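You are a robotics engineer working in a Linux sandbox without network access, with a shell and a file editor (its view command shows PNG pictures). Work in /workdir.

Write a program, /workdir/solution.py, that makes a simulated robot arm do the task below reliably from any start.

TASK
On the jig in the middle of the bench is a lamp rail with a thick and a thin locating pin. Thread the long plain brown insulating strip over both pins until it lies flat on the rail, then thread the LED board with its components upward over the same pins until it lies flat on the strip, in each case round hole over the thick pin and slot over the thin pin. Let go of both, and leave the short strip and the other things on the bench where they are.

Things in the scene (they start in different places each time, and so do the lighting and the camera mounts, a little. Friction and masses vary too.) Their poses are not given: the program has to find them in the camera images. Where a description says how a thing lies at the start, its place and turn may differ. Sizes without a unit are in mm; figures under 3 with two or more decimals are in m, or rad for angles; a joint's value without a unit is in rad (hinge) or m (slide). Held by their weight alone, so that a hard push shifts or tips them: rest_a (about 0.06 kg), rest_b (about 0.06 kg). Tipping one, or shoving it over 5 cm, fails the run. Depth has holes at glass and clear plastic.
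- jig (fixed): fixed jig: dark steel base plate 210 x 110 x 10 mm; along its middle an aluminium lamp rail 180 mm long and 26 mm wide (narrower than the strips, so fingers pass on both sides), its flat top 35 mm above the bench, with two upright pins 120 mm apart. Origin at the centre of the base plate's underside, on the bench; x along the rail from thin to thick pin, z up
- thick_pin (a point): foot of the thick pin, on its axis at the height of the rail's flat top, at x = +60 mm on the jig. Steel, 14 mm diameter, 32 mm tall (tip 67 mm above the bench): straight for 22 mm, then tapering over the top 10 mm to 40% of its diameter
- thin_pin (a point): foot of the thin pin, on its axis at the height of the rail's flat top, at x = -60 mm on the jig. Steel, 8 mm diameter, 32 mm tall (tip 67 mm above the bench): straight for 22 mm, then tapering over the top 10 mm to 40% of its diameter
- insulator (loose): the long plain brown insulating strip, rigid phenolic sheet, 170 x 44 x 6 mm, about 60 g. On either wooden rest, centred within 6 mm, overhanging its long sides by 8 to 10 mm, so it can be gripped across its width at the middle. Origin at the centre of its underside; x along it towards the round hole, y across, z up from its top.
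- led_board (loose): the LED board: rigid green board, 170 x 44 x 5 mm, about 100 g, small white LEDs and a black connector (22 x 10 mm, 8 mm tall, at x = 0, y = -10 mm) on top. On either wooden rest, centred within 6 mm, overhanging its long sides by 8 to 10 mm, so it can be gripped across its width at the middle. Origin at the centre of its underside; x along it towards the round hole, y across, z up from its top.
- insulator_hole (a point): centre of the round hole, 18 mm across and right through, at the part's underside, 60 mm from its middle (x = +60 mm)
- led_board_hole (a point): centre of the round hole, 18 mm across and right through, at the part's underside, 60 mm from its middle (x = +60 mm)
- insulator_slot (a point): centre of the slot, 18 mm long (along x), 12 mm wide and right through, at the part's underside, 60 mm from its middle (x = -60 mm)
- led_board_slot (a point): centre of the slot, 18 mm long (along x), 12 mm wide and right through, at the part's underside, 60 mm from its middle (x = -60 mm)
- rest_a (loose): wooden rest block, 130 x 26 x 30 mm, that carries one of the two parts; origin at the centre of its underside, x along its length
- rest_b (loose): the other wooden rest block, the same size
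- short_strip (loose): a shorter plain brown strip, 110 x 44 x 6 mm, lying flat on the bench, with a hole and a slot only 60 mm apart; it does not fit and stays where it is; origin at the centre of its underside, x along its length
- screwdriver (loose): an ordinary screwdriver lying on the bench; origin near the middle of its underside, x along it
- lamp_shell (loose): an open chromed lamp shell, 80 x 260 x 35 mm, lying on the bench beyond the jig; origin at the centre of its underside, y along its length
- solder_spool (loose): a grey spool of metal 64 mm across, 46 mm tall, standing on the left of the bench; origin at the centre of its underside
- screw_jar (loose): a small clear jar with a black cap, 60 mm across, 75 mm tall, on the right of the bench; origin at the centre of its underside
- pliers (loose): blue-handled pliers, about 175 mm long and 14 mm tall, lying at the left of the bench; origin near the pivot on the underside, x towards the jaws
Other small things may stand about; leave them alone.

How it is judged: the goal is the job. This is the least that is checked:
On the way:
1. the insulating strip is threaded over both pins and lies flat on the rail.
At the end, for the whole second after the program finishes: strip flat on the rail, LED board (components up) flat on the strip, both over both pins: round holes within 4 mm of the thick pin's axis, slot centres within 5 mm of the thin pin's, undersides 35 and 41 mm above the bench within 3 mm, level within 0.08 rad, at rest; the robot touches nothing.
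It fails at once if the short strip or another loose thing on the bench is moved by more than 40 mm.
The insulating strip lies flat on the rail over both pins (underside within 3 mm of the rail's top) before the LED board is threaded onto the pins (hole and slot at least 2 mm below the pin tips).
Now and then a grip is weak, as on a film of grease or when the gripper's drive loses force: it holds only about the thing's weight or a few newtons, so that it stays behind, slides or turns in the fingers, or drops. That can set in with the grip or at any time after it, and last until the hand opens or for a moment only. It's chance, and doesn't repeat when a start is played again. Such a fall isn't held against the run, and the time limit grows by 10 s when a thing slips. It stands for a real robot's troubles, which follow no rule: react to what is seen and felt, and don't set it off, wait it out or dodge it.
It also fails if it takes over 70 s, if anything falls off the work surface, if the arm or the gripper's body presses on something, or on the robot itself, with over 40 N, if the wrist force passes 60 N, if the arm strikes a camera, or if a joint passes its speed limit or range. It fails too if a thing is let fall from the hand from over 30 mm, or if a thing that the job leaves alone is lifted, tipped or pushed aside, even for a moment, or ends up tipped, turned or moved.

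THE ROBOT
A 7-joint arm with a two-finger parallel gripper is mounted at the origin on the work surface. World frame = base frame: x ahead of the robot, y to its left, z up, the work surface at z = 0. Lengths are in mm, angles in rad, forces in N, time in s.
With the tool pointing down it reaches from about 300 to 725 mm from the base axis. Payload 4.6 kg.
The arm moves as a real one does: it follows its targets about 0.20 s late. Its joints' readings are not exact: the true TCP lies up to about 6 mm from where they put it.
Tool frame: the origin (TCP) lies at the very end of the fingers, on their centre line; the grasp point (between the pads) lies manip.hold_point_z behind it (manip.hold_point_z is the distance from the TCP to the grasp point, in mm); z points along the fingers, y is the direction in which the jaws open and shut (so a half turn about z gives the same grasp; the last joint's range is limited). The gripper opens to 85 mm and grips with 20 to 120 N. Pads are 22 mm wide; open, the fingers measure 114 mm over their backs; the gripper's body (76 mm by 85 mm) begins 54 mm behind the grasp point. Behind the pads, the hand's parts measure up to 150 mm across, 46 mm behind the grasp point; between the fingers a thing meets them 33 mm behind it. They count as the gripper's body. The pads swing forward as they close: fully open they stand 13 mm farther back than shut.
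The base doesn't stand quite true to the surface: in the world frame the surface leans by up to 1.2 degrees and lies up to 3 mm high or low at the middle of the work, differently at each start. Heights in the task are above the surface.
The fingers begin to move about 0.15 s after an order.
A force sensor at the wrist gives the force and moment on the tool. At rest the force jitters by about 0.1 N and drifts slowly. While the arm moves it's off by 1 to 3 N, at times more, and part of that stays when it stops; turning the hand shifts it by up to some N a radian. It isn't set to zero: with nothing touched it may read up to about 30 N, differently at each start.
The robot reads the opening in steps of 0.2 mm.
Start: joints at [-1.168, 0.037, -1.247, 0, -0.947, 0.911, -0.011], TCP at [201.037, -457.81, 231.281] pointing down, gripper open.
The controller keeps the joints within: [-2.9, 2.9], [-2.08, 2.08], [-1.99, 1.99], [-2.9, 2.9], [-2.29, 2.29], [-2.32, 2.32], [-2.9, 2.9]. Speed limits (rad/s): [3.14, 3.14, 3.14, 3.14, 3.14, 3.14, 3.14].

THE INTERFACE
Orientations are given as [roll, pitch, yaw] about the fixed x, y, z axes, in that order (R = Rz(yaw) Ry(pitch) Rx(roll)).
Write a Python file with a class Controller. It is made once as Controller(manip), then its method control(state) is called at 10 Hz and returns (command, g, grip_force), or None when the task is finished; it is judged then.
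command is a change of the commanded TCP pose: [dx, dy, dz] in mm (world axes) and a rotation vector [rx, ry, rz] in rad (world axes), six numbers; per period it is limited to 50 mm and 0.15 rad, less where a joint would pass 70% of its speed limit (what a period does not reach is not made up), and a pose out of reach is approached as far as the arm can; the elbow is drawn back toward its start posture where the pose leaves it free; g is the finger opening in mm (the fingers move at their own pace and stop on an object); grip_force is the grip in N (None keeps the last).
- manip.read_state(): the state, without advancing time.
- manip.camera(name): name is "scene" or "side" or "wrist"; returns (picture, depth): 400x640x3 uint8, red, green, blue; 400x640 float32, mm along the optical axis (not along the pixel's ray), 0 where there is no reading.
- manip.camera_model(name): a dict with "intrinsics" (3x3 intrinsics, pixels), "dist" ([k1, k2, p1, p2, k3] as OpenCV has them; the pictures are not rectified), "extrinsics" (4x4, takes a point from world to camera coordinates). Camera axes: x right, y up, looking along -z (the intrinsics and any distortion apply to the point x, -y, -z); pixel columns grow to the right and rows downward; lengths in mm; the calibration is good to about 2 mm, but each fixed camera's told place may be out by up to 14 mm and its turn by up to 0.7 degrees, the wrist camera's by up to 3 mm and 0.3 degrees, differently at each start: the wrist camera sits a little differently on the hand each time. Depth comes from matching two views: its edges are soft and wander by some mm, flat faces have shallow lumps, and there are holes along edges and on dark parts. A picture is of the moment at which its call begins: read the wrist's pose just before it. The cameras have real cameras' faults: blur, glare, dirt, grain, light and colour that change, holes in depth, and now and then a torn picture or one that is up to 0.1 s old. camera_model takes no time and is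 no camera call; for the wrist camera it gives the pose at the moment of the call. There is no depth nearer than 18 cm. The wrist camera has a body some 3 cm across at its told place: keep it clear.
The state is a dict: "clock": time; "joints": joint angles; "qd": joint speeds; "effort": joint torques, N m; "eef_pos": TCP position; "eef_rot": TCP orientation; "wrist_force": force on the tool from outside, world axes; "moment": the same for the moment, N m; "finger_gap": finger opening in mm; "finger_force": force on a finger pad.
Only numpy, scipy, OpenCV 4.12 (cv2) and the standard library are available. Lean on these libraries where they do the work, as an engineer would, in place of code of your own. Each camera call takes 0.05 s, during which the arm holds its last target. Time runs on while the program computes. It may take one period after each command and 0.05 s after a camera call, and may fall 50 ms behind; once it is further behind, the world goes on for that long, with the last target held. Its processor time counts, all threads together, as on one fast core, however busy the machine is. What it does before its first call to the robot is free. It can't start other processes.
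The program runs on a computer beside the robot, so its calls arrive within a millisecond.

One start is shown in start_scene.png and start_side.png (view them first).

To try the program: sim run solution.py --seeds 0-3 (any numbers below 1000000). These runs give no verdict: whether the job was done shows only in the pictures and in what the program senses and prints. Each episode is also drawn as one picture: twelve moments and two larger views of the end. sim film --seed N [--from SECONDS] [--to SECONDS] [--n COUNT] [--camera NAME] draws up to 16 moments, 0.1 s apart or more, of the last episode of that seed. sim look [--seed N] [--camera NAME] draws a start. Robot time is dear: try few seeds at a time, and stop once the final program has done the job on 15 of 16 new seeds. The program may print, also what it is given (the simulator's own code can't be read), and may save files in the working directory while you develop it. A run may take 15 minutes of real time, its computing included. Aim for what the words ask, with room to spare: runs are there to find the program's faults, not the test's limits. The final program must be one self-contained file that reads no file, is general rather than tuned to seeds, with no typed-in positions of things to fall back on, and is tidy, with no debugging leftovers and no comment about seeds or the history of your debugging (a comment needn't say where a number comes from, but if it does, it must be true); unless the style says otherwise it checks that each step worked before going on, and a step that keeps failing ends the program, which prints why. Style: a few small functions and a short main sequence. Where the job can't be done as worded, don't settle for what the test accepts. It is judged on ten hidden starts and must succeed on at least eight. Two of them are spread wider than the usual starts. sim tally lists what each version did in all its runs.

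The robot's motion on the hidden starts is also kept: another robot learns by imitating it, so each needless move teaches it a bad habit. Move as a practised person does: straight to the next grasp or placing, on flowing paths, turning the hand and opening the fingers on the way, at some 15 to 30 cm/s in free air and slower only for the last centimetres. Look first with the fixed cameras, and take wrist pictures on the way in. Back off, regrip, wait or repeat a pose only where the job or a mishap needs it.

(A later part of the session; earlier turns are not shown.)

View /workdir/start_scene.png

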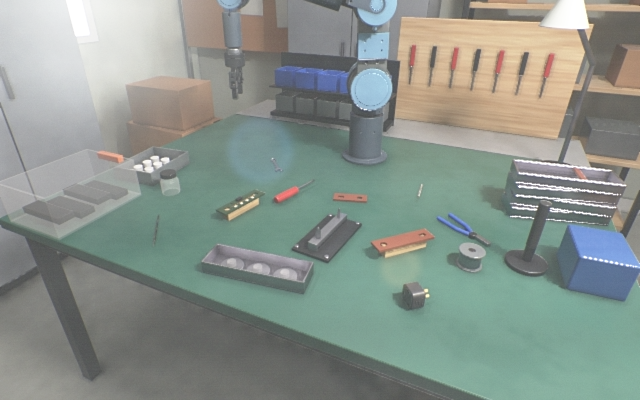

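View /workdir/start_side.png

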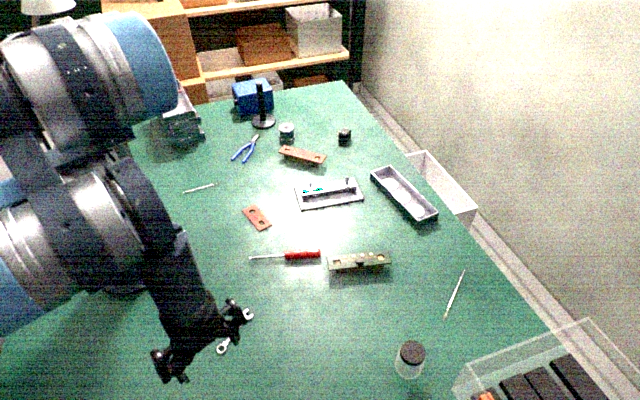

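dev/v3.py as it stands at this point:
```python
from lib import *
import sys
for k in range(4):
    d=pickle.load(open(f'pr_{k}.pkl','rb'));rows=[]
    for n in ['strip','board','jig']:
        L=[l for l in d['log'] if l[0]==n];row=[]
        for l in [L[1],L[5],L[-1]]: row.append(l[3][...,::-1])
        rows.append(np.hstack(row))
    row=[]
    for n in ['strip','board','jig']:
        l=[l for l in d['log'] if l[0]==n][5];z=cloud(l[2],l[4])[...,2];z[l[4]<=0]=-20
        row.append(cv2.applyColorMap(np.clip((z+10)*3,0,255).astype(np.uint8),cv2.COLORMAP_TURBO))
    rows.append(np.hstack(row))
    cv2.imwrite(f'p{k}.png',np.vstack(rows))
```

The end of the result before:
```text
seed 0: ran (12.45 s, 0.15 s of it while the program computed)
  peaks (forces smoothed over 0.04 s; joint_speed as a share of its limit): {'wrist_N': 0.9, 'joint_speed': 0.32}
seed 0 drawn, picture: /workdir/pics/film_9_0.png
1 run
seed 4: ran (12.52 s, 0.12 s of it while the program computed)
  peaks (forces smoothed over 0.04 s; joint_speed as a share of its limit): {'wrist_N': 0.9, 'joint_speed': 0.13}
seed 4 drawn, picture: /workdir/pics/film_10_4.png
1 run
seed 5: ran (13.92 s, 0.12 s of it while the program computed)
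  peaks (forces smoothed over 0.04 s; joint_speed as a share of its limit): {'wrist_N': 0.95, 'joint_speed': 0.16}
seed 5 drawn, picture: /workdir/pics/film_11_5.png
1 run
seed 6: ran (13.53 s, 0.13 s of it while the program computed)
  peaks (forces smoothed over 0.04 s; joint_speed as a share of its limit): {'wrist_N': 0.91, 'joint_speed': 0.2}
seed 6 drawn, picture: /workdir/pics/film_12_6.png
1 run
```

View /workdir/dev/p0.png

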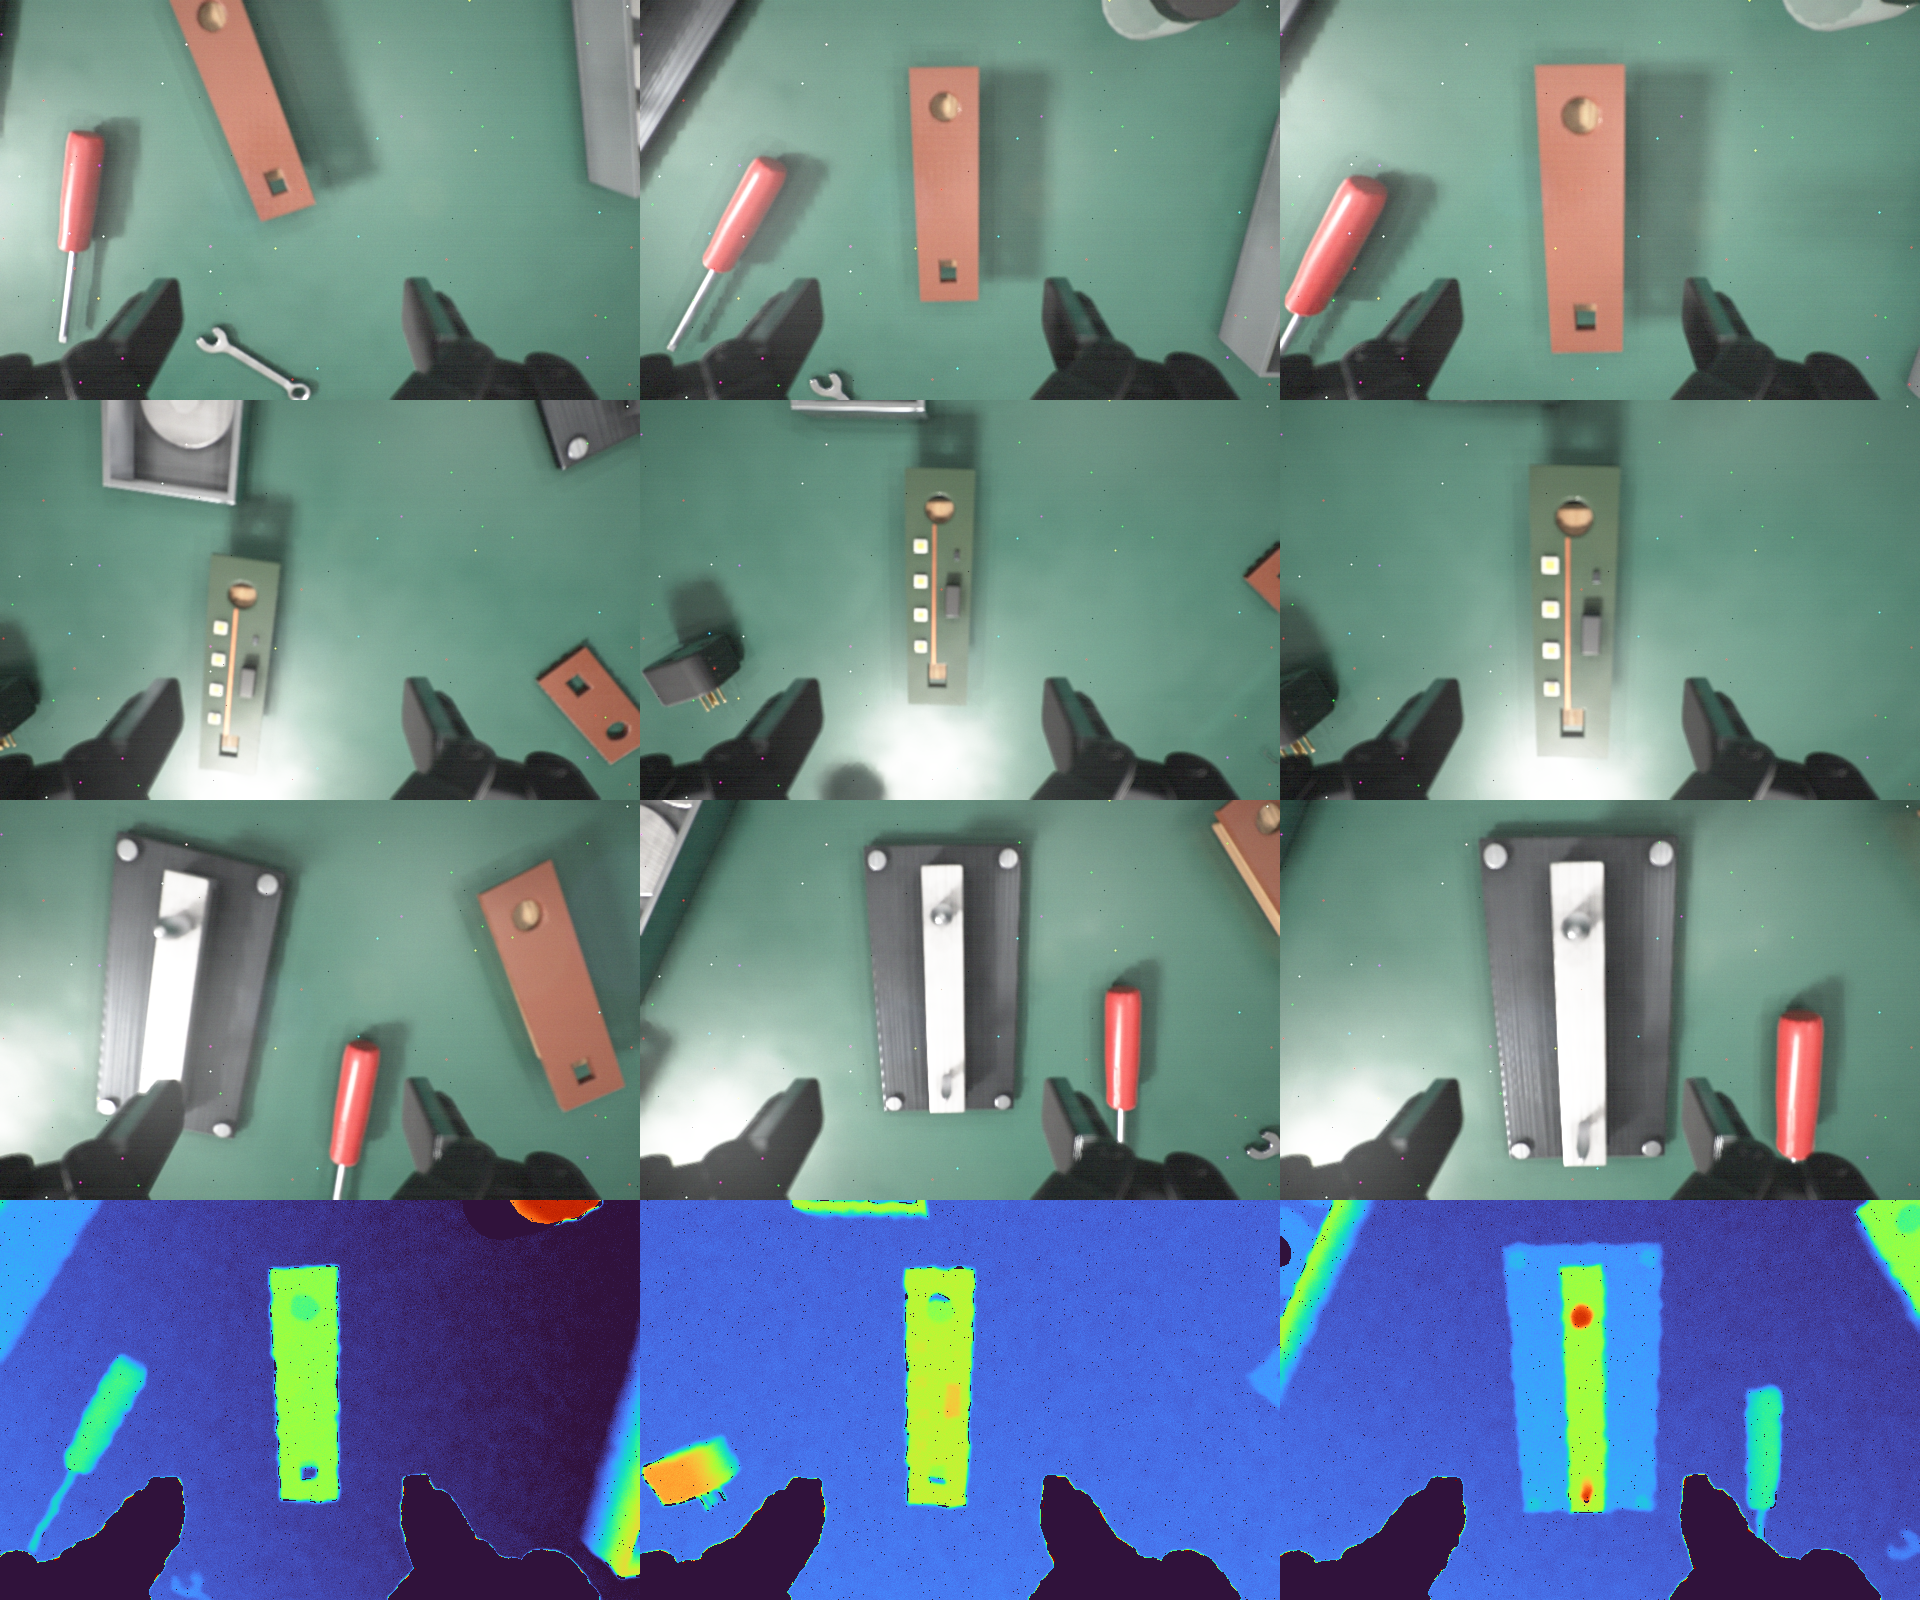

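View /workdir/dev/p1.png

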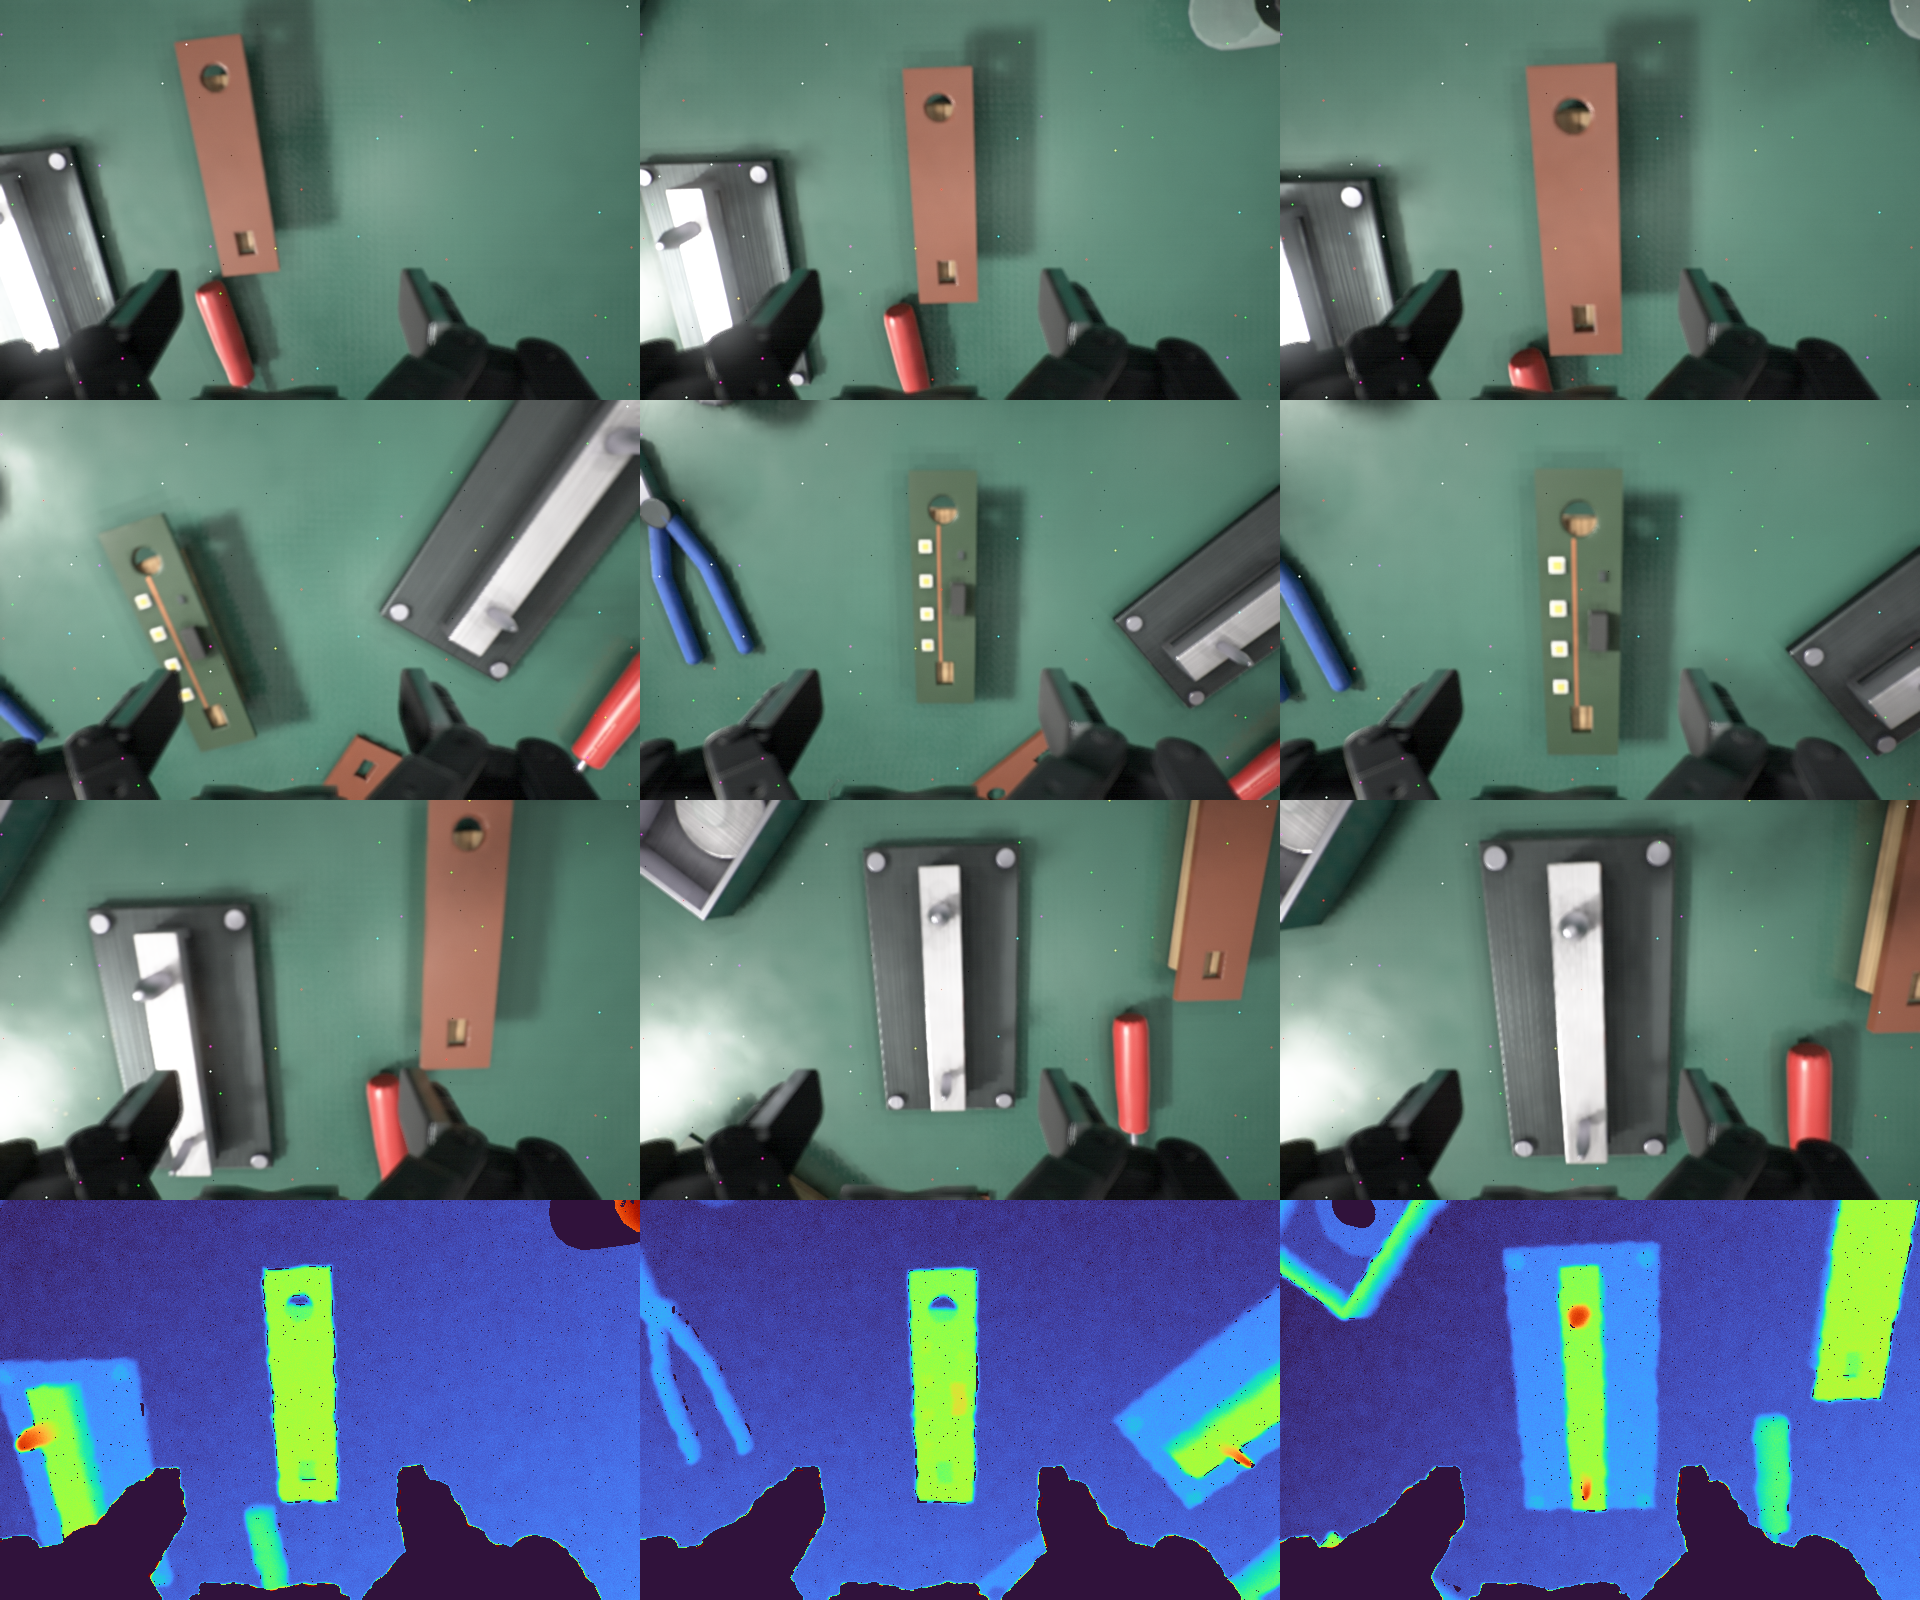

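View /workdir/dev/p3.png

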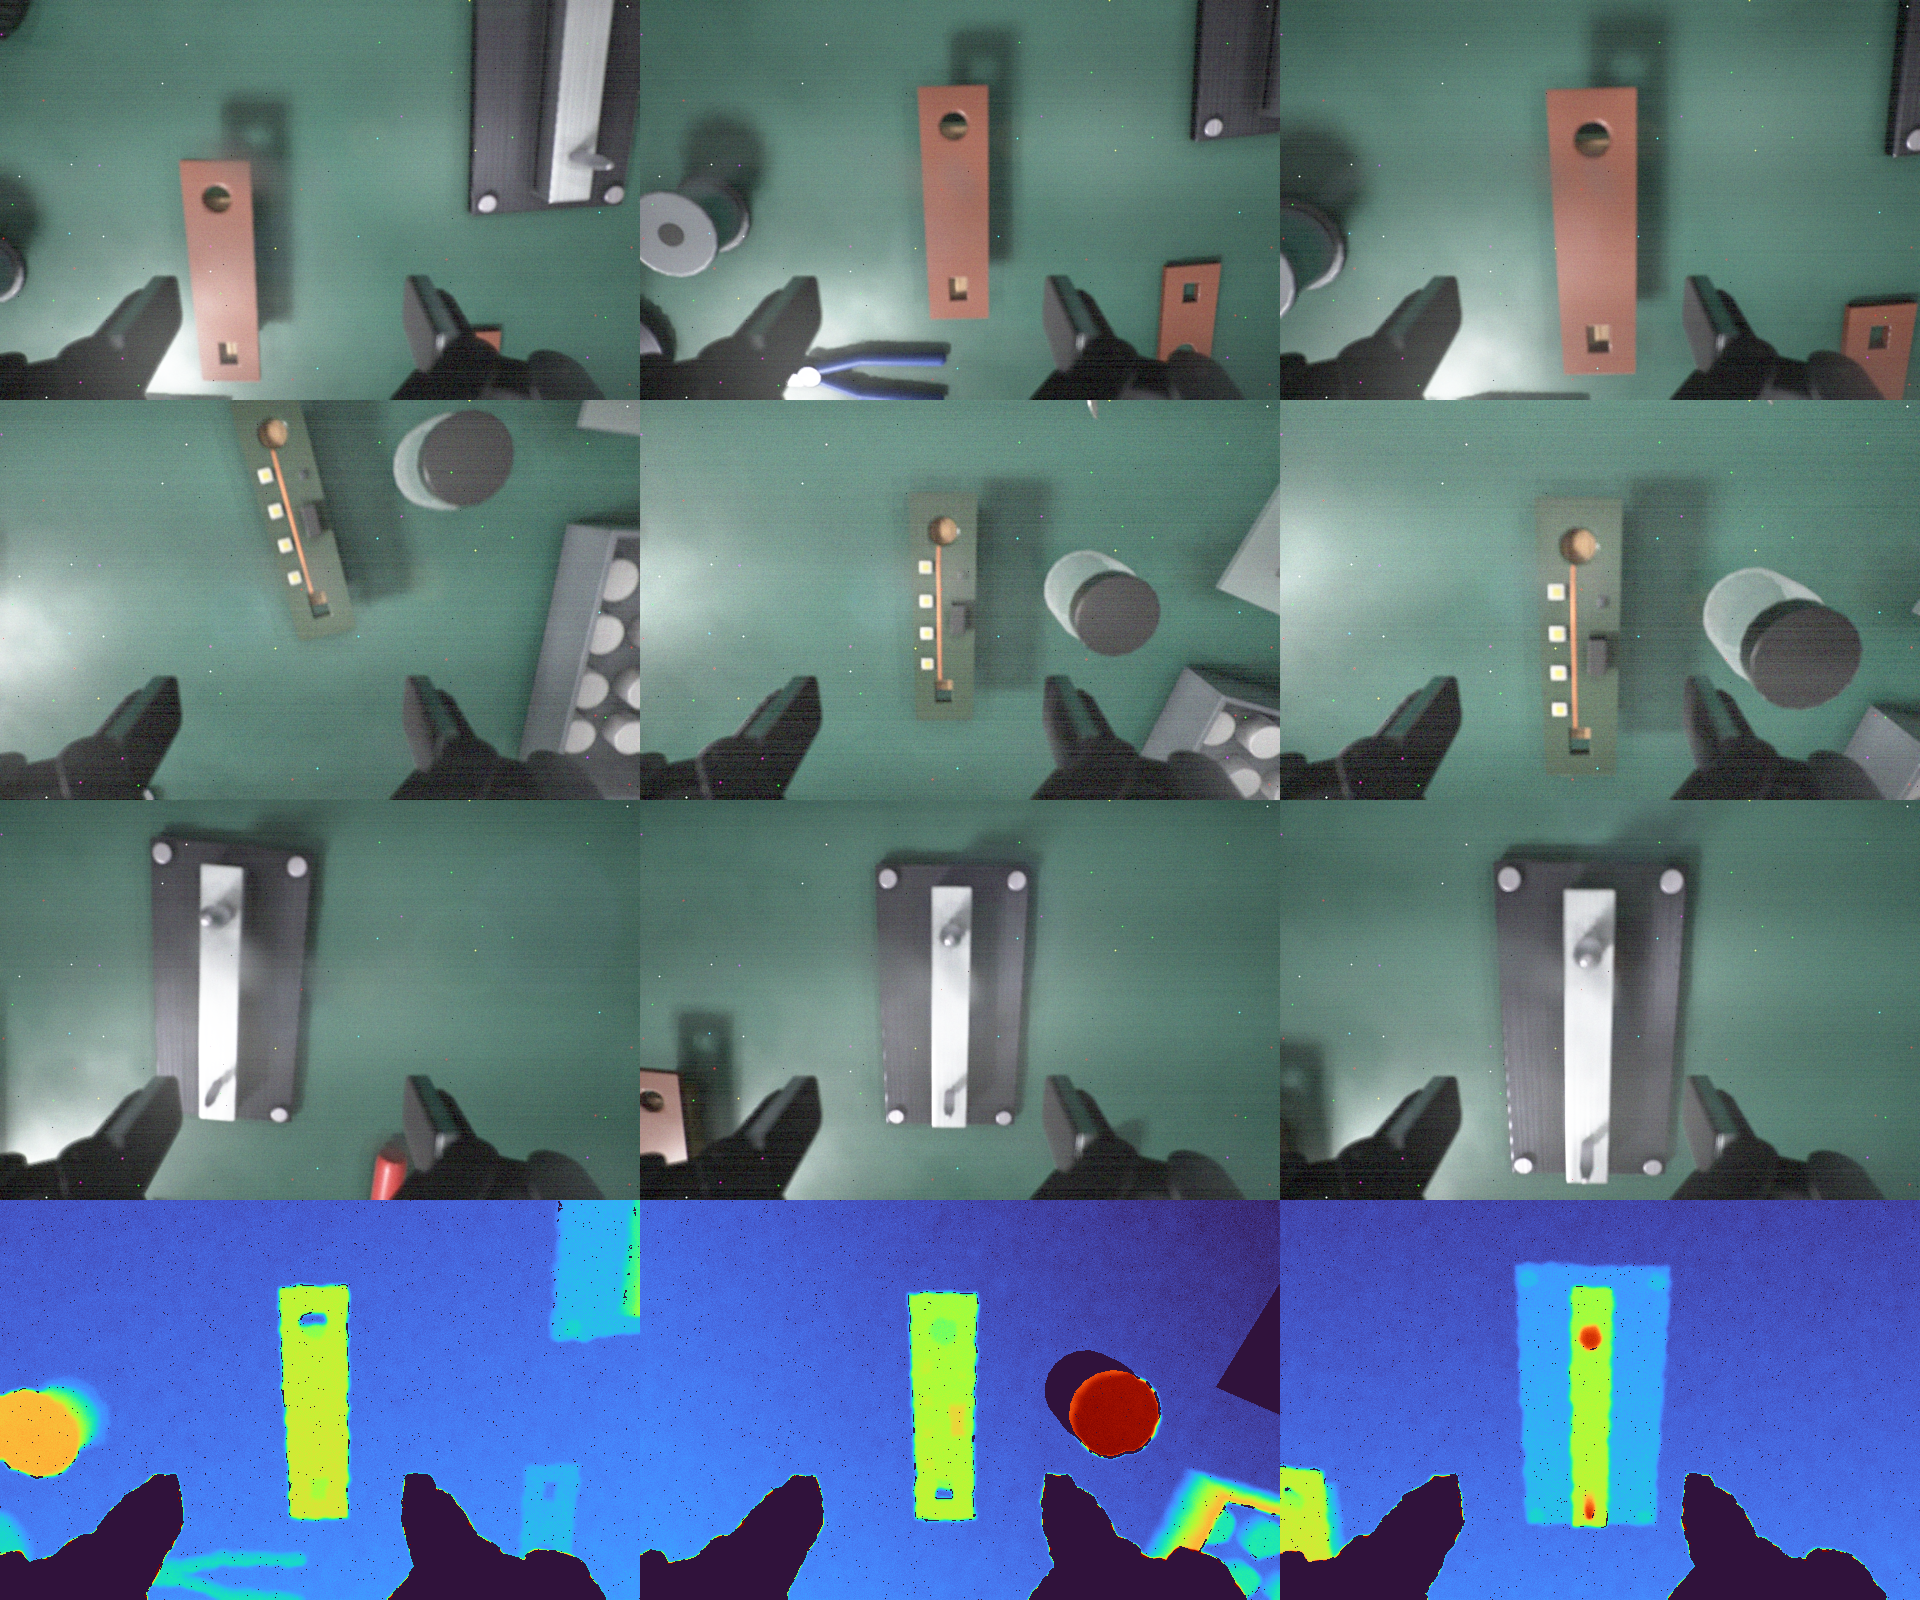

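```bash
cd /workdir/dev; cat > vis.py <<'E'
import cv2
import numpy as np
from scipy.optimize import least_squares
from scipy.spatial.transform import Rotation

cv2.setNumThreads(1)

LENGTH, WIDTH, PIN_X = 170.0, 44.0, 60.0
RAIL_TOP, PLATE_TOP, PIN_HEIGHT = 35.0, 10.0, 32.0

def frame(x=0, y=0, z=0, roll=0, pitch=0, yaw=0):
    T = np.eye(4)
    T[:3, :3] = Rotation.from_euler("xyz", [roll, pitch, yaw]).as_matrix()
    T[:3, 3] = x, y, z
    return T

def coords(T):
    return np.r_[T[:3, 3], Rotation.from_matrix(T[:3, :3]).as_euler("xyz")]

def apply(T, points):
    return points @ T[:3, :3].T + T[:3, 3]

def upright(origin, x_axis, normal):
    z = normal / np.linalg.norm(normal)
    y = np.cross(z, x_axis)
    y /= np.linalg.norm(y)
    return np.vstack([np.c_[np.cross(y, z), y, z, origin], [0, 0, 0, 1]])

def fit_plane(points, plane, tolerances):
    A = np.c_[points[:, :2], np.ones(len(points))]
    for tolerance in tolerances:
        near = abs(points[:, 2] - A @ plane) < tolerance
        if near.sum() > 20:
            plane = np.linalg.solve(A[near].T @ A[near] + 1e-6*np.eye(3), A[near].T @ points[near, 2])
    return plane

def above(points, plane):
    return points[..., 2] - points[..., :2] @ plane[:2] - plane[2]

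def normal_of(plane):
    return np.r_[-plane[:2], 1]

class View:
    rays = {}
    def __init__(self, name, model, picture, depth):
        self.K, self.dist, self.E = model["intrinsics"], model["dist"], model["extrinsics"]
        self.picture, self.depth = picture, depth
        key=self.K.tobytes()
        if key not in self.rays:
            pixels = np.stack(np.meshgrid(np.arange(0., 640, 2), np.arange(0., 400, 2)), -1)
            n = cv2.undistortPoints(pixels.reshape(-1, 1, 2), self.K, self.dist).reshape(200, 320, 2)
            self.rays[key] = np.dstack([n[..., 0], -n[..., 1], -np.ones((200, 320))])
        d = cv2.medianBlur(depth, 3)[::2, ::2]
        self.valid = d > 0
        self.eye = np.linalg.inv(self.E)[:3,3]
        self.points = apply(np.linalg.inv(self.E), self.rays[key] * d[..., None])
        sample = self.points[self.valid][::11]
        sample = sample[(abs(sample[:, 2]) < 25)]
        self.bench = fit_plane(sample, np.array([0, 0, np.percentile(sample[:, 2], 30)]), (10, 6, 4, 3, 2, 2))
        self.height = np.where(self.valid, above(self.points, self.bench), np.nan)
        self.colour = cv2.GaussianBlur(np.sqrt(cv2.medianBlur(picture, 3).astype(np.float32)), (0, 0), 0.8)

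    def project(self, points):
        c = apply(self.E, points.reshape(-1, 3)) * [1, -1, -1]
        x,y=c[:,0]/c[:,2],c[:,1]/c[:,2]
        k1,k2,p1,p2,k3=self.dist;r=np.minimum(x*x+y*y,1.5);f=1+r*(k1+r*(k2+r*k3));K=self.K
        uv=np.stack([K[0,0]*(x*f+2*p1*x*y+p2*(r+2*x*x))+K[0,2],K[1,1]*(y*f+p1*(r+2*y*y)+2*p2*x*y)+K[1,2]],-1)
        return uv.reshape(points.shape[:-1] + (2,))

    def sample(self, image, points):
        uv = self.project(points).astype(np.float32)
        return cv2.remap(image, uv, None, cv2.INTER_LINEAR, borderValue=(np.nan,) * 3)

def box_edges(length, width, z, x=0.0, step=6.0):
    """rows: point xyz, outward normal xyz"""
    rows = []
    for s in (-1, 1):
        rows += [[x + t, s * width / 2, z, 0, s, 0] for t in np.linspace(-length/2+3, length/2-3, max(3,int(length/step)))]
        rows += [[x + s * length / 2, t, z, s, 0, 0] for t in np.linspace(-width/2+3, width/2-3, max(3,int(2*width/step)))]
    return np.array(rows, float)

def circle_edges(x, y, z, radius, n=16):
    return np.array([[x + radius*np.cos(a), y + radius*np.sin(a), z, np.cos(a), np.sin(a), 0] for a in np.arange(n)*2*np.pi/n])

OUTLINE = box_edges(LENGTH, WIDTH, 0)
OPENINGS = np.vstack([circle_edges(PIN_X, 0, 0, 9), box_edges(18, 12, 0, -PIN_X)])
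PART_EDGES = np.vstack([OUTLINE, OPENINGS])
RAIL_EDGES = box_edges(180, 26, 0)
PLATE_EDGES = box_edges(210, 110, PLATE_TOP-RAIL_TOP, step=10)

def edge_offsets(view, T, edges, reach):
    steps = np.arange(-reach - 0.5, reach + 0.6, 0.25)
    p, n = edges[:, None, :3], edges[:, None, 3:]
    along = np.cross(n, [0, 0, 1])
    profile = sum(view.sample(view.colour, apply(T, p + n * steps[:, None] + along * t)) for t in (-1.5, 0, 1.5)) / 3
    slope = np.linalg.norm(profile[:, 4:] - profile[:, :-4], axis=2)
    steps=steps[2:-2]
    seen=np.isfinite(slope).all(1)
    slope = np.nan_to_num(slope)
    peak = (slope * np.exp(-0.5*(steps/reach)**2)).argmax(1)
    ...
    w = slope**4 * (abs(steps - steps[peak, None]) <= 0.75) + 1e-12
    strength = slope[np.arange(len(peak)), peak]
    return (w * steps).sum(1) / w.sum(1), strength * seen

def fit_edges(view, T0, edges, freedom, reaches=(3.0, 1.5, 1.5)):
    """freedom: prior sigma on x y z roll pitch yaw"""
    q = np.zeros(6)
    freedom=np.array(freedom,float)
    for reach in reaches:
        T = T0 @ frame(*q)
        offset, strength = edge_offsets(view, T, edges, reach)
        p, n = edges[:, :3], edges[:, 3:]
        eye = apply(np.linalg.inv(T), view.eye)
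        m = np.cross(np.cross(n, [0, 0, 1]), p - eye)
        m /= (m * n).sum(1, keepdims=True)
        J = np.c_[m, np.cross(p, m)]
        trust = np.clip(strength / 0.4, 0, 1) ** 2
        step, w = np.zeros(6), trust
        for scale in (1.5, 1.0, 0.6, 0.4, 0.4):
            step = np.linalg.solve(J.T @ (J * w[:, None]) + np.diag(freedom ** -2.0), J.T @ (w * offset) - q / freedom ** 2)
            miss = offset - J @ step
            w = trust / (1 + (miss / scale) ** 2) ** 2
        q = q + step
    return T0 @ frame(*q), trust * (abs(miss) < 0.6)

def find_faces(view, near, radius):
    """flat faces of a part's size"""
    P = view.points
    pool = (view.height > 3) & (np.linalg.norm(P[..., :2] - near[:2], axis=2) < radius)
    todo = pool.copy()
    faces=[]
    for _ in range(8):
        room = cv2.distanceTransform(todo.astype(np.uint8), cv2.DIST_L2, 3)
        v, u = np.unravel_index(room.argmax(), room.shape)
        if room[v, u] < 5: break
        patch = np.s_[max(v-4,0):v+5, max(u-4,0):u+5]
        seed = P[patch][todo[patch]]
        plane = fit_plane(seed, np.array([0, 0, np.median(seed[:, 2])]), (10, 2))
        face = np.zeros_like(pool)
        for tolerance in (2, 2, 2.5):
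            face[pool] = abs(above(P[pool], plane)) < tolerance
            face[patch] = todo[patch]
            labels = cv2.connectedComponents(cv2.morphologyEx(face.astype(np.uint8),cv2.MORPH_OPEN,np.ones((3,3))))[1]
            face = (labels == labels[v, u]) & pool
            plane = fit_plane(P[face], plane, (2, 1))
        todo &= ~face
        todo[patch]=False
        T = upright(P[v,u]-[0,0,above(P[v,u],plane)], [1, 0, 0], normal_of(plane))
        (x, y), (a, b), angle = cv2.minAreaRect(apply(np.linalg.inv(T), P[face])[:, :2].astype(np.float32))
        if abs(max(a, b) - LENGTH) < 14 and abs(min(a, b) - WIDTH) < 8:
            faces.append((T @ frame(x, y, yaw=np.radians(angle + 90 * (a < b))), (a,b)))
    return faces

def outside(xy, half):
    return (abs(xy) - half).max(-1)

def fit_jig_depth(view, guess):
    P, h = view.points[::2, ::2], view.height[::2, ::2]
    g = coords(guess)
    origin = np.r_[g[:2], RAIL_TOP - above(np.r_[g[:2], 0], view.bench)]
    T = upright(origin, guess[:3, 0], normal_of(view.bench))
    xy = apply(np.linalg.inv(T), P)[..., :2]
    near = outside(xy, [105, 55]) < 25
    rail = xy[(abs(h - RAIL_TOP) < 3) & (outside(xy, [90, 13]) < 25)]
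    plate = xy[(abs(h - PLATE_TOP) < 2) & near]
    bench = xy[(abs(h) < 2) & near]
    def misfit(q):
        c, s = np.cos(q[2]), np.sin(q[2])
        def d(p, half): return outside((p - q[:2]) @ [[c, -s], [s, c]], half)
        return np.maximum(np.r_[d(rail, [90, 13]), d(plate, [105, 55]), -d(bench, [105, 55])] + 2, 0)
    q = least_squares(misfit, np.zeros(3), x_scale=[1, 1, 0.01], loss="cauchy", f_scale=3, max_nfev=15).x
    return T @ frame(q[0], q[1], yaw=q[2]), (len(rail),len(plate),len(bench))
E
cat > t1.py <<'E'
from vis import *
import pickle,time
np.set_printoptions(precision=2,suppress=True,linewidth=200)
def c(T): return coords(T)*[1,1,1,57.3,57.3,57.3]
for k in range(4):
    d=pickle.load(open(f'pr_{k}.pkl','rb'))
    st,p=d['tr'][-1];print('track err',st['eef_pos']-p)
    for tag,st,m,im,dep in d['log']:
        t=time.time();v=View('wrist',m,im,dep);g=d['seq'][tag];t1=time.time()-t
        if tag=='jig':
            T,n=fit_jig_depth(v,frame(*g[1],35,yaw=g[2]))
            T2,ok=fit_edges(v,T,RAIL_EDGES,[3,3,.05,.001,.001,.05])
            T3,ok3=fit_edges(v,T,PLATE_EDGES,[3,3,.05,.001,.001,.05])
            print(k,tag,st['eef_pos'].round(),c(T2),(c(T)-c(T2))[[0,1,5]],(c(T3)-c(T2))[[0,1,5]],'%.2f %.2f'%(ok.mean(),ok3.mean()),'%.3f %.3f'%(t1,time.time()-t))
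        else:
            for T,ab in find_faces(v,g[1],150):
                if T[:2,0]@[np.cos(g[2]),np.sin(g[2])]<0:T=T@frame(yaw=np.pi)
                T2,ok=fit_edges(v,T,PART_EDGES,[3,3,.05,.001,.001,.05])
                _,ok2=fit_edges(v,T@frame(yaw=np.pi),PART_EDGES,[3,3,.05,.001,.001,.05])
                T4,_=fit_edges(v,T,PART_EDGES,[3,3,3,.001,.05,.05])
                n=len(OUTLINE)
                print(k,tag,st['eef_pos'].round(),c(T2),(c(T)-c(T2))[[0,1,5]],(c(T4)-c(T2))[[2,4]],np.array(ab).round(),'%.2f %.2f %.2f'%(ok[:n].mean(),ok[n:].mean(),ok2[n:].mean()),'%.3f'%(time.time()-t))
E
OMP_NUM_THREADS=1 python3 t1.py
```

```text
track err [ 0.17 -0.13  0.68]
0 strip [ 409. -366.  170.] [ 475.17 -334.99   30.95    1.19    0.27    8.49] [-2.53 -0.75  0.11] [ 4.65 -0.21] [163.  44.] 0.48 0.50 0.40 0.027
0 strip [ 440. -352.  160.] [ 476.23 -335.52   30.96    1.06    0.3     8.3 ] [-0.71 -1.35  0.37] [ 4.43 -0.19] [171.  45.] 0.33 0.57 0.34 0.024
0 strip [ 462. -342.  154.] [ 475.97 -336.04   31.04    1.23    0.32    8.29] [-0.29 -0.48  0.14] [ 4.17 -0.29] [170.  44.] 0.33 0.63 0.35 0.025
0 strip [ 474. -337.  151.] [ 475.88 -336.33   31.07    1.25    0.34    8.22] [-0.61 -0.47  0.29] [ 4.16 -0.66] [169.  44.] 0.48 0.62 0.35 0.023
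0 strip [ 476. -336.  150.] [ 475.63 -336.42   31.05    1.13    0.34    8.2 ] [-0.22 -0.33  0.02] [ 4.19 -0.94] [170.  43.] 0.33 0.68 0.41 0.024
0 strip [ 477. -337.  133.] [ 475.74 -336.53   31.2     1.1     0.38    8.19] [-0.73 -0.91  0.32] [ 4.15 -0.68] [171.  44.] 0.40 0.64 0.38 0.025
0 strip [ 476. -336.   92.] [ 475.74 -336.66   31.42    1.11    0.37    8.19] [-0.49 -0.38 -0.25] [ 3.92 -1.21] [171.  44.] 0.33 0.62 0.41 0.027
0 jig [ 514. -224.  118.] [559.97 -81.28  36.86   0.63   0.98 -34.2 ] [ 0.37  0.16 -0.91] [ 0.48  1.25 -0.77] 0.50 0.55 0.005 0.028
0 jig [ 527. -180.  128.] [550.96 -93.3   33.16   0.58   0.9  -32.7 ] [-0.41 -0.19 -0.34] [-0.66  0.39  0.17] 0.36 0.50 0.007 0.025
0 jig [ 540. -142.  138.] [550.63 -93.19  32.94   0.55   0.85 -32.77] [ 0.08 -0.41 -0.2 ] [-0.07  0.49  0.02] 0.20 0.59 0.005 0.023
0 jig [ 548. -114.  145.] [550.88 -93.3   32.8    0.54   0.82 -32.85] [ 0.21 -0.23 -0.22] [-0.15  0.48  0.23] 0.25 0.55 0.005 0.023
0 jig [553. -99. 149.] [550.97 -93.37  32.71   0.53   0.79 -33.02] [ 0.17 -0.11 -0.04] [-0.16  0.29  0.08] 0.34 0.53 0.005 0.023
0 jig [554. -96. 150.] [551.12 -93.43  32.7    0.52   0.79 -33.12] [-0.01 -0.2  -0.04] [-0.09  0.24  0.2 ] 0.39 0.54 0.005 0.025
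0 jig [555. -96. 133.] [551.05 -93.51  32.8    0.52   0.79 -33.11] [ 0.19 -0.25  0.21] [-0.36  0.24  0.1 ] 0.45 0.55 0.006 0.024
0 jig [554. -96.  92.] [550.98 -93.59  33.03   0.53   0.8  -33.12] [ 0.18 -0.5   0.39] [-0.19 -0.09  0.13] 0.53 0.49 0.007 0.027
0 board [596. 126. 130.] [618.71 241.81  36.32   0.43   0.68 -66.1 ] [ 0.8  -2.75 -2.46] [0.36 0.93] [ 44. 166.] 0.17 0.12 0.23 0.027
0 board [603. 168. 137.] [619.31 240.47  36.17  -0.05   0.64 -68.76] [-0.27  0.62  0.2 ] [ 2.49 -1.5 ] [ 44. 171.] 0.64 0.47 0.35 0.023
0 board [609. 201. 143.] [619.81 240.13  36.11  -0.01   0.56 -68.94] [-0.22  0.8  -0.46] [ 2.39 -1.39] [ 44. 171.] 0.76 0.28 0.20 0.026
0 board [613. 224. 147.] [620.24 239.99  35.99   0.14   0.52 -68.94] [-0.42  0.7   0.04] [ 1.85 -1.02] [ 44. 170.] 0.86 0.33 0.21 0.024
0 board [616. 235. 150.] [620.29 240.04  36.06   0.06   0.56 -69.05] [0.04 0.9  0.18] [ 1.87 -0.99] [ 44. 171.] 0.84 0.40 0.16 0.028
0 board [616. 238. 150.] [620.25 240.22  36.05   0.16   0.52 -69.06] [ 0.36  0.74 -0.33] [ 2.1  -0.94] [ 43. 171.] 0.86 0.49 0.49 0.026
0 board [617. 238. 133.] [620.07 240.48  36.14   0.11   0.53 -69.09] [-0.02 -0.15 -0.14] [ 2.09 -0.57] [ 44. 171.] 0.75 0.51 0.53 0.024
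0 board [616. 238.  92.] [620.05 240.21  36.34   0.13   0.54 -69.  ] [-0.46  0.69 -0.02] [ 2.01 -0.96] [ 44. 171.] 0.88 0.41 0.37 0.024
track err [ 0.13 -0.11  0.76]
1 strip [ 494. -252.  166.] [ 568.79 -197.42   33.15   -0.38    1.04  -27.5 ] [ 0.43 -0.74 -0.88] [ 2.9  -0.04] [ 45. 169.] 0.58 0.80 0.67 0.025
1 strip [ 523. -232.  160.] [ 568.79 -197.83   33.14   -0.5     1.02  -27.62] [-0.65 -0.79 -0.76] [ 3.2  -0.35] [ 44. 171.] 0.42 0.81 0.67 0.024
1 strip [ 544. -217.  155.] [ 568.73 -198.1    33.2    -0.64    0.98  -27.62] [-1.03 -0.27  0.08] [ 3.97 -1.01] [ 45. 169.] 0.38 0.87 0.53 0.024
1 strip [ 559. -206.  152.] [ 568.64 -198.26   33.23   -0.33    1.    -27.78] [-0.34 -0.96  0.12] [ 4.27 -1.3 ] [ 44. 169.] 0.48 0.87 0.57 0.025
1 strip [ 567. -201.  151.] [ 568.55 -198.32   33.27   -0.55    0.99  -27.89] [ 0.16 -0.44  0.05] [ 3.86 -1.05] [ 43. 168.] 0.50 0.87 0.60 0.025
1 strip [ 568. -200.  150.] [ 568.59 -198.36   33.26   -0.74    0.96  -27.92] [ 0.8  -0.63  0.28] [ 3.97 -1.27] [ 43. 168.] 0.50 0.83 0.53 0.024
1 strip [ 569. -200.  134.] [ 568.47 -198.33   33.32   -0.62    0.99  -28.02] [-0.22 -0.21  0.12] [ 4.09 -0.96] [ 43. 170.] 0.33 0.87 0.53 0.028
1 strip [ 568. -200.   92.] [ 568.84 -198.47   33.4    -0.56    1.02  -27.95] [-0.38 -0.02 -0.33] [ 3.57 -1.17] [ 44. 170.] 0.35 0.87 0.53 0.025
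1 jig [ 576. -138.  109.] [586.64   3.31  31.67  -0.62   0.98 -28.47] [-0.47 -0.37 -0.22] [-1.86 -0.25  0.4 ] 0.40 0.60 0.007 0.024
1 jig [580. -94. 121.] [586.25   1.96  31.55  -0.63   0.96 -27.83] [-0.11  0.41 -0.5 ] [-1.07  1.41 -0.15] 0.63 0.52 0.006 0.022
1 jig [584. -54. 134.] [586.76   2.37  31.47  -0.66   0.96 -28.06] [ 0.22 -0.19 -0.4 ] [ 2.69 -1.36 -0.13] 0.64 0.55 0.007 0.023
1 jig [588. -21. 144.] [586.95   2.35  31.44  -0.68   0.93 -28.16] [-0.33 -0.1  -0.4 ] [-1.1   0.76  0.07] 0.54 0.47 0.005 0.023
1 jig [590.  -4. 149.] [587.04   2.37  31.39  -0.7    0.92 -28.45] [ 0.03 -0.28  0.11] [-1.05  0.65  0.05] 0.62 0.53 0.007 0.026
1 jig [590.  -1. 150.] [586.96   2.38  31.4   -0.7    0.92 -28.58] [-0.06 -0.38  0.26] [-0.8   0.54  0.06] 0.72 0.58 0.005 0.023
1 jig [591.  -0. 133.] [586.82   2.44  31.44  -0.71   0.92 -28.58] [ 0.55 -0.41  0.4 ] [-0.64  0.47  0.07] 0.67 0.48 0.007 0.026
1 jig [590.  -0.  92.] [586.95   2.3   31.51  -0.7    0.93 -28.52] [ 0.25 -0.58  0.2 ] [ 1.73 -0.78  0.16] 0.78 0.43 0.005 0.026
1 board [535. 154. 129.] [504.26 235.87  31.87   0.14   1.23  19.38] [-0.56  0.44 -0.6 ] [ 0.09 -0.86] [170.  45.] 0.74 0.57 0.37 0.021
1 board [522. 190. 138.] [504.21 235.48  31.8    0.29   1.26  19.38] [-0.41  0.51 -0.4 ] [2.94 0.02] [170.  44.] 0.55 0.37 0.35 0.022
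1 board [513. 218. 146.] [504.35 235.73  31.7    0.26   1.16  19.28] [-0.47  0.08 -0.35] [ 2.67 -1.2 ] [169.  43.] 0.72 0.47 0.39 0.022
1 board [507. 233. 150.] [504.2  235.97  31.7    0.1    1.25  18.91] [-0.52 -0.12 -0.35] [ 1.91 -0.72] [170.  43.] 0.90 0.33 0.23 0.023
1 board [506. 235. 150.] [504.35 235.86  31.72   0.23   1.24  18.75] [-0.16 -0.31  0.07] [ 1.69 -0.63] [168.  42.] 0.88 0.40 0.27 0.020
1 board [507. 236. 133.] [504.33 235.89  31.76   0.04   1.23  18.85] [-0.61 -0.05  0.2 ] [ 2.13 -0.4 ] [168.  43.] 0.79 0.48 0.30 0.024
1 board [506. 236.  92.] [504.29 236.05  31.85  -0.     1.27  18.86] [-1.   -0.44 -0.11] [ 1.79 -0.94] [171.  44.] 0.89 0.47 0.17 0.028
track err [ 0.17 -0.15  0.76]
2 board [ 580. -243.  151.] [ 579.89 -236.44   25.19    1.02    0.89  -27.39] [0.53 0.66 0.  ] [1.03 0.  ] [ 43. 167.] 0.48 0.60 0.26 0.021
2 board [ 582. -242.  150.] [ 579.73 -236.41   25.21    1.05    0.87  -27.44] [ 0.16  0.32 -0.54] [0.75 0.28] [ 43. 167.] 0.45 0.37 0.31 0.023
2 board [ 583. -242.  134.] [ 579.65 -236.29   25.2     1.      0.92  -27.39] [ 1.   -0.81 -0.69] [1.13 0.24] [ 43. 167.] 0.51 0.46 0.26 0.022
2 board [ 582. -242.   92.] [ 580.01 -236.34   25.1     0.9     0.88  -27.48] [-0.3   0.35  0.05] [ 1.05 -0.53] [ 43. 169.] 0.62 0.40 0.30 0.028
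2 jig [626. -53. 127.] [649.94  71.93  30.18   0.79   0.67 -14.18] [ 0.16 -0.11 -0.62] [-0.48  0.5   0.52] 0.72 0.38 0.005 0.024
2 jig [636.  -9. 135.] [650.28  71.68  30.19   0.76   0.66 -14.15] [-0.49 -0.08 -0.44] [-0.18  1.28  0.34] 0.96 0.38 0.005 0.024
2 jig [645.  25. 142.] [650.4   71.76  30.24   0.73   0.65 -14.37] [-0.72 -0.07 -0.26] [ 0.18  0.89 -0.78] 1.00 0.44 0.005 0.024
2 jig [650.  50. 147.] [651.11  74.52  30.82   0.71   0.64 -14.37] [-0.42 -0.02 -0.15] [-0.01  1.06 -0.42] 0.99 0.47 0.005 0.025
2 jig [653.  63. 150.] [650.59  71.79  30.34   0.7    0.64 -14.55] [-0.09 -0.1  -0.11] [-0.35  0.22 -0.25] 1.00 0.36 0.006 0.024
2 jig [654.  65. 150.] [650.59  71.83  30.34   0.71   0.65 -14.64] [ 0.28 -0.32  0.05] [-0.24  0.08 -0.09] 1.00 0.41 0.005 0.026
2 jig [655.  66. 134.] [650.36  71.95  30.33   0.7    0.65 -14.64] [ 0.16 -0.24 -0.01] [ 0.02  0.75 -0.31] 1.00 0.44 0.005 0.026
2 jig [654.  66.  92.] [650.49  71.88  30.3    0.71   0.65 -14.62] [ 0.41  0.05 -0.12] [-0.01  0.87 -0.31] 1.00 0.41 0.006 0.027
2 strip [483. 314. 139.] [449.59 375.56  36.77   0.42   0.65 -30.18] [-0.09 -0.19 -0.21] [ 5.14 -1.92] [ 43. 169.] 0.67 0.55 0.36 0.024
2 strip [466. 339. 144.] [447.48 378.97  36.86   0.45   0.62 -30.32] [ 1.36 -2.83 -0.24] [ 5.33 -2.06] [ 43. 169.] 0.67 0.67 0.33 0.026
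2 strip [454. 357. 148.] [449.44 375.69  36.86   0.43   0.58 -30.21] [-0.48 -0.47 -0.9 ] [ 4.12 -2.03] [ 44. 167.] 0.67 0.68 0.31 0.023
2 strip [447. 366. 150.] [449.5  375.67  36.89   0.44   0.53 -30.26] [-1.1  -0.21 -0.38] [ 3.9  -1.74] [ 42. 168.] 0.67 0.80 0.34 0.024
2 strip [446. 367. 150.] [449.44 375.62  36.91   0.54   0.53 -30.25] [ 0.13  0.05 -0.79] [ 3.81 -1.64] [ 44. 167.] 0.68 0.82 0.34 0.024
2 strip [447. 368. 133.] [449.14 375.83  36.92   0.47   0.47 -30.45] [-0.57 -0.18 -0.28] [ 3.89 -1.31] [ 44. 169.] 0.51 0.69 0.25 0.024
2 strip [446. 368.  92.] [449.54 375.67  36.88   0.37   0.54 -30.24] [-0.64  0.02 -0.26] [ 3.54 -1.57] [ 43. 170.] 0.54 0.82 0.37 0.026
track err [ 0.2  -0.21  0.76]
3 board [ 508. -382.  164.] [ 554.75 -370.67   34.18    1.08    1.03   22.27] [ 0.62  0.26 -0.1 ] [1.83 0.37] [170.  43.] 0.41 0.47 0.40 0.025
3 board [ 538. -375.  157.] [ 555.7  -370.39   34.26    1.      1.1    22.12] [-0.54  0.08 -0.1 ] [2.25 0.77] [169.  44.] 0.48 0.43 0.45 0.024
3 board [ 558. -369.  153.] [ 555.58 -370.62   34.39    1.08    1.17   22.08] [-0.84  0.45 -0.37] [1.9  0.36] [169.  43.] 0.48 0.45 0.39 0.024
3 board [ 568. -367.  151.] [ 554.71 -371.06   34.44    1.08    1.12   21.94] [-0.02  0.53 -0.36] [ 0.45 -0.9 ] [167.  44.] 0.56 0.40 0.50 0.025
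3 board [ 570. -366.  150.] [ 555.01 -370.98   34.42    1.12    1.15   22.  ] [ 0.11  0.95 -0.49] [ 1.53 -0.01] [167.  44.] 0.56 0.37 0.43 0.025
3 board [ 571. -367.  134.] [ 554.99 -371.03   34.45    1.1     1.17   22.03] [-0.74  0.1   0.27] [ 1.25 -0.36] [168.  43.] 0.54 0.43 0.52 0.025
3 board [ 570. -366.   92.] [ 555.21 -370.86   34.46    1.04    1.16   22.11] [-0.83 -0.11  0.2 ] [ 1.18 -1.53] [171.  44.] 0.64 0.40 0.50 0.026
3 jig [646. -80. 135.] [655.11  17.25  34.44   0.09   1.39  -8.16] [-0.34 -0.73 -0.07] [-0.03  0.19  0.27] 0.69 0.40 0.005 0.025
3 jig [656. -42. 140.] [654.82  16.96  34.42   0.07   1.38  -8.11] [-0.13 -0.3  -0.42] [-0.21  0.87 -0.35] 0.92 0.43 0.005 0.026
3 jig [663. -14. 145.] [655.03  16.68  34.39   0.06   1.37  -8.24] [-0.04 -0.46 -0.02] [0.04 0.84 0.57] 1.00 0.33 0.006 0.028
3 jig [669.   6. 148.] [655.18  16.66  34.39   0.04   1.36  -8.34] [-0.4  -0.06  0.12] [-0.3   0.97  0.56] 1.00 0.34 0.005 0.027
3 jig [671.  16. 150.] [655.13  16.73  34.39   0.03   1.37  -8.51] [-0.11 -0.37  0.08] [-0.16  0.82  0.73] 1.00 0.30 0.006 0.029
3 jig [672.  18. 150.] [655.2   16.72  34.4    0.03   1.36  -8.54] [-0.21 -0.16  0.01] [-0.63  1.4   0.01] 1.00 0.37 0.006 0.029
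3 jig [673.  18. 134.] [654.99  16.7   34.4    0.02   1.36  -8.58] [-0.1  -0.08  0.29] [0.6  1.19 0.44] 1.00 0.41 0.006 0.032
3 jig [672.  18.  92.] [655.27  16.64  34.41   0.03   1.36  -8.56] [-0.15 -0.28  0.04] [ 0.52 -0.21  0.55] 1.00 0.39 0.006 0.031
3 strip [603. 199. 132.] [561.04 266.93  37.83  -0.26   1.26 -12.93] [-0.36 -0.2  -0.46] [ 2.35 -1.68] [ 45. 168.] 0.69 0.63 0.43 0.025
3 strip [590. 232. 140.] [561.13 267.09  37.82  -0.3    1.23 -13.04] [-0.45  0.74 -1.57] [ 3.5  -1.84] [ 43. 170.] 0.76 0.70 0.43 0.022
3 strip [580. 257. 147.] [561.19 267.15  37.74  -0.26   1.23 -13.31] [ 0.39 -0.14 -0.74] [ 3.59 -1.76] [ 43. 167.] 0.85 0.61 0.37 0.020
3 strip [575. 269. 150.] [561.08 267.28  37.72  -0.15   1.19 -13.39] [-0.3  -0.39  0.24] [ 3.92 -1.76] [ 43. 169.] 0.80 0.67 0.47 0.021
3 strip [574. 271. 150.] [560.97 267.36  37.71  -0.15   1.22 -13.44] [-0.06  0.23 -0.39] [ 3.96 -1.75] [ 43. 169.] 0.61 0.73 0.33 0.020
3 strip [575. 272. 134.] [561.74 266.87  37.71  -0.07   1.22 -13.44] [-0.72  0.46 -0.75] [ 2.04 -3.22] [ 43. 168.] 0.74 0.20 0.23 0.021
3 strip [574. 272.  92.] [560.82 267.33  37.75  -0.2    1.2  -13.55] [-0.45  0.04  0.01] [ 3.32 -1.31] [ 44. 169.] 0.57 0.83 0.46 0.025
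```

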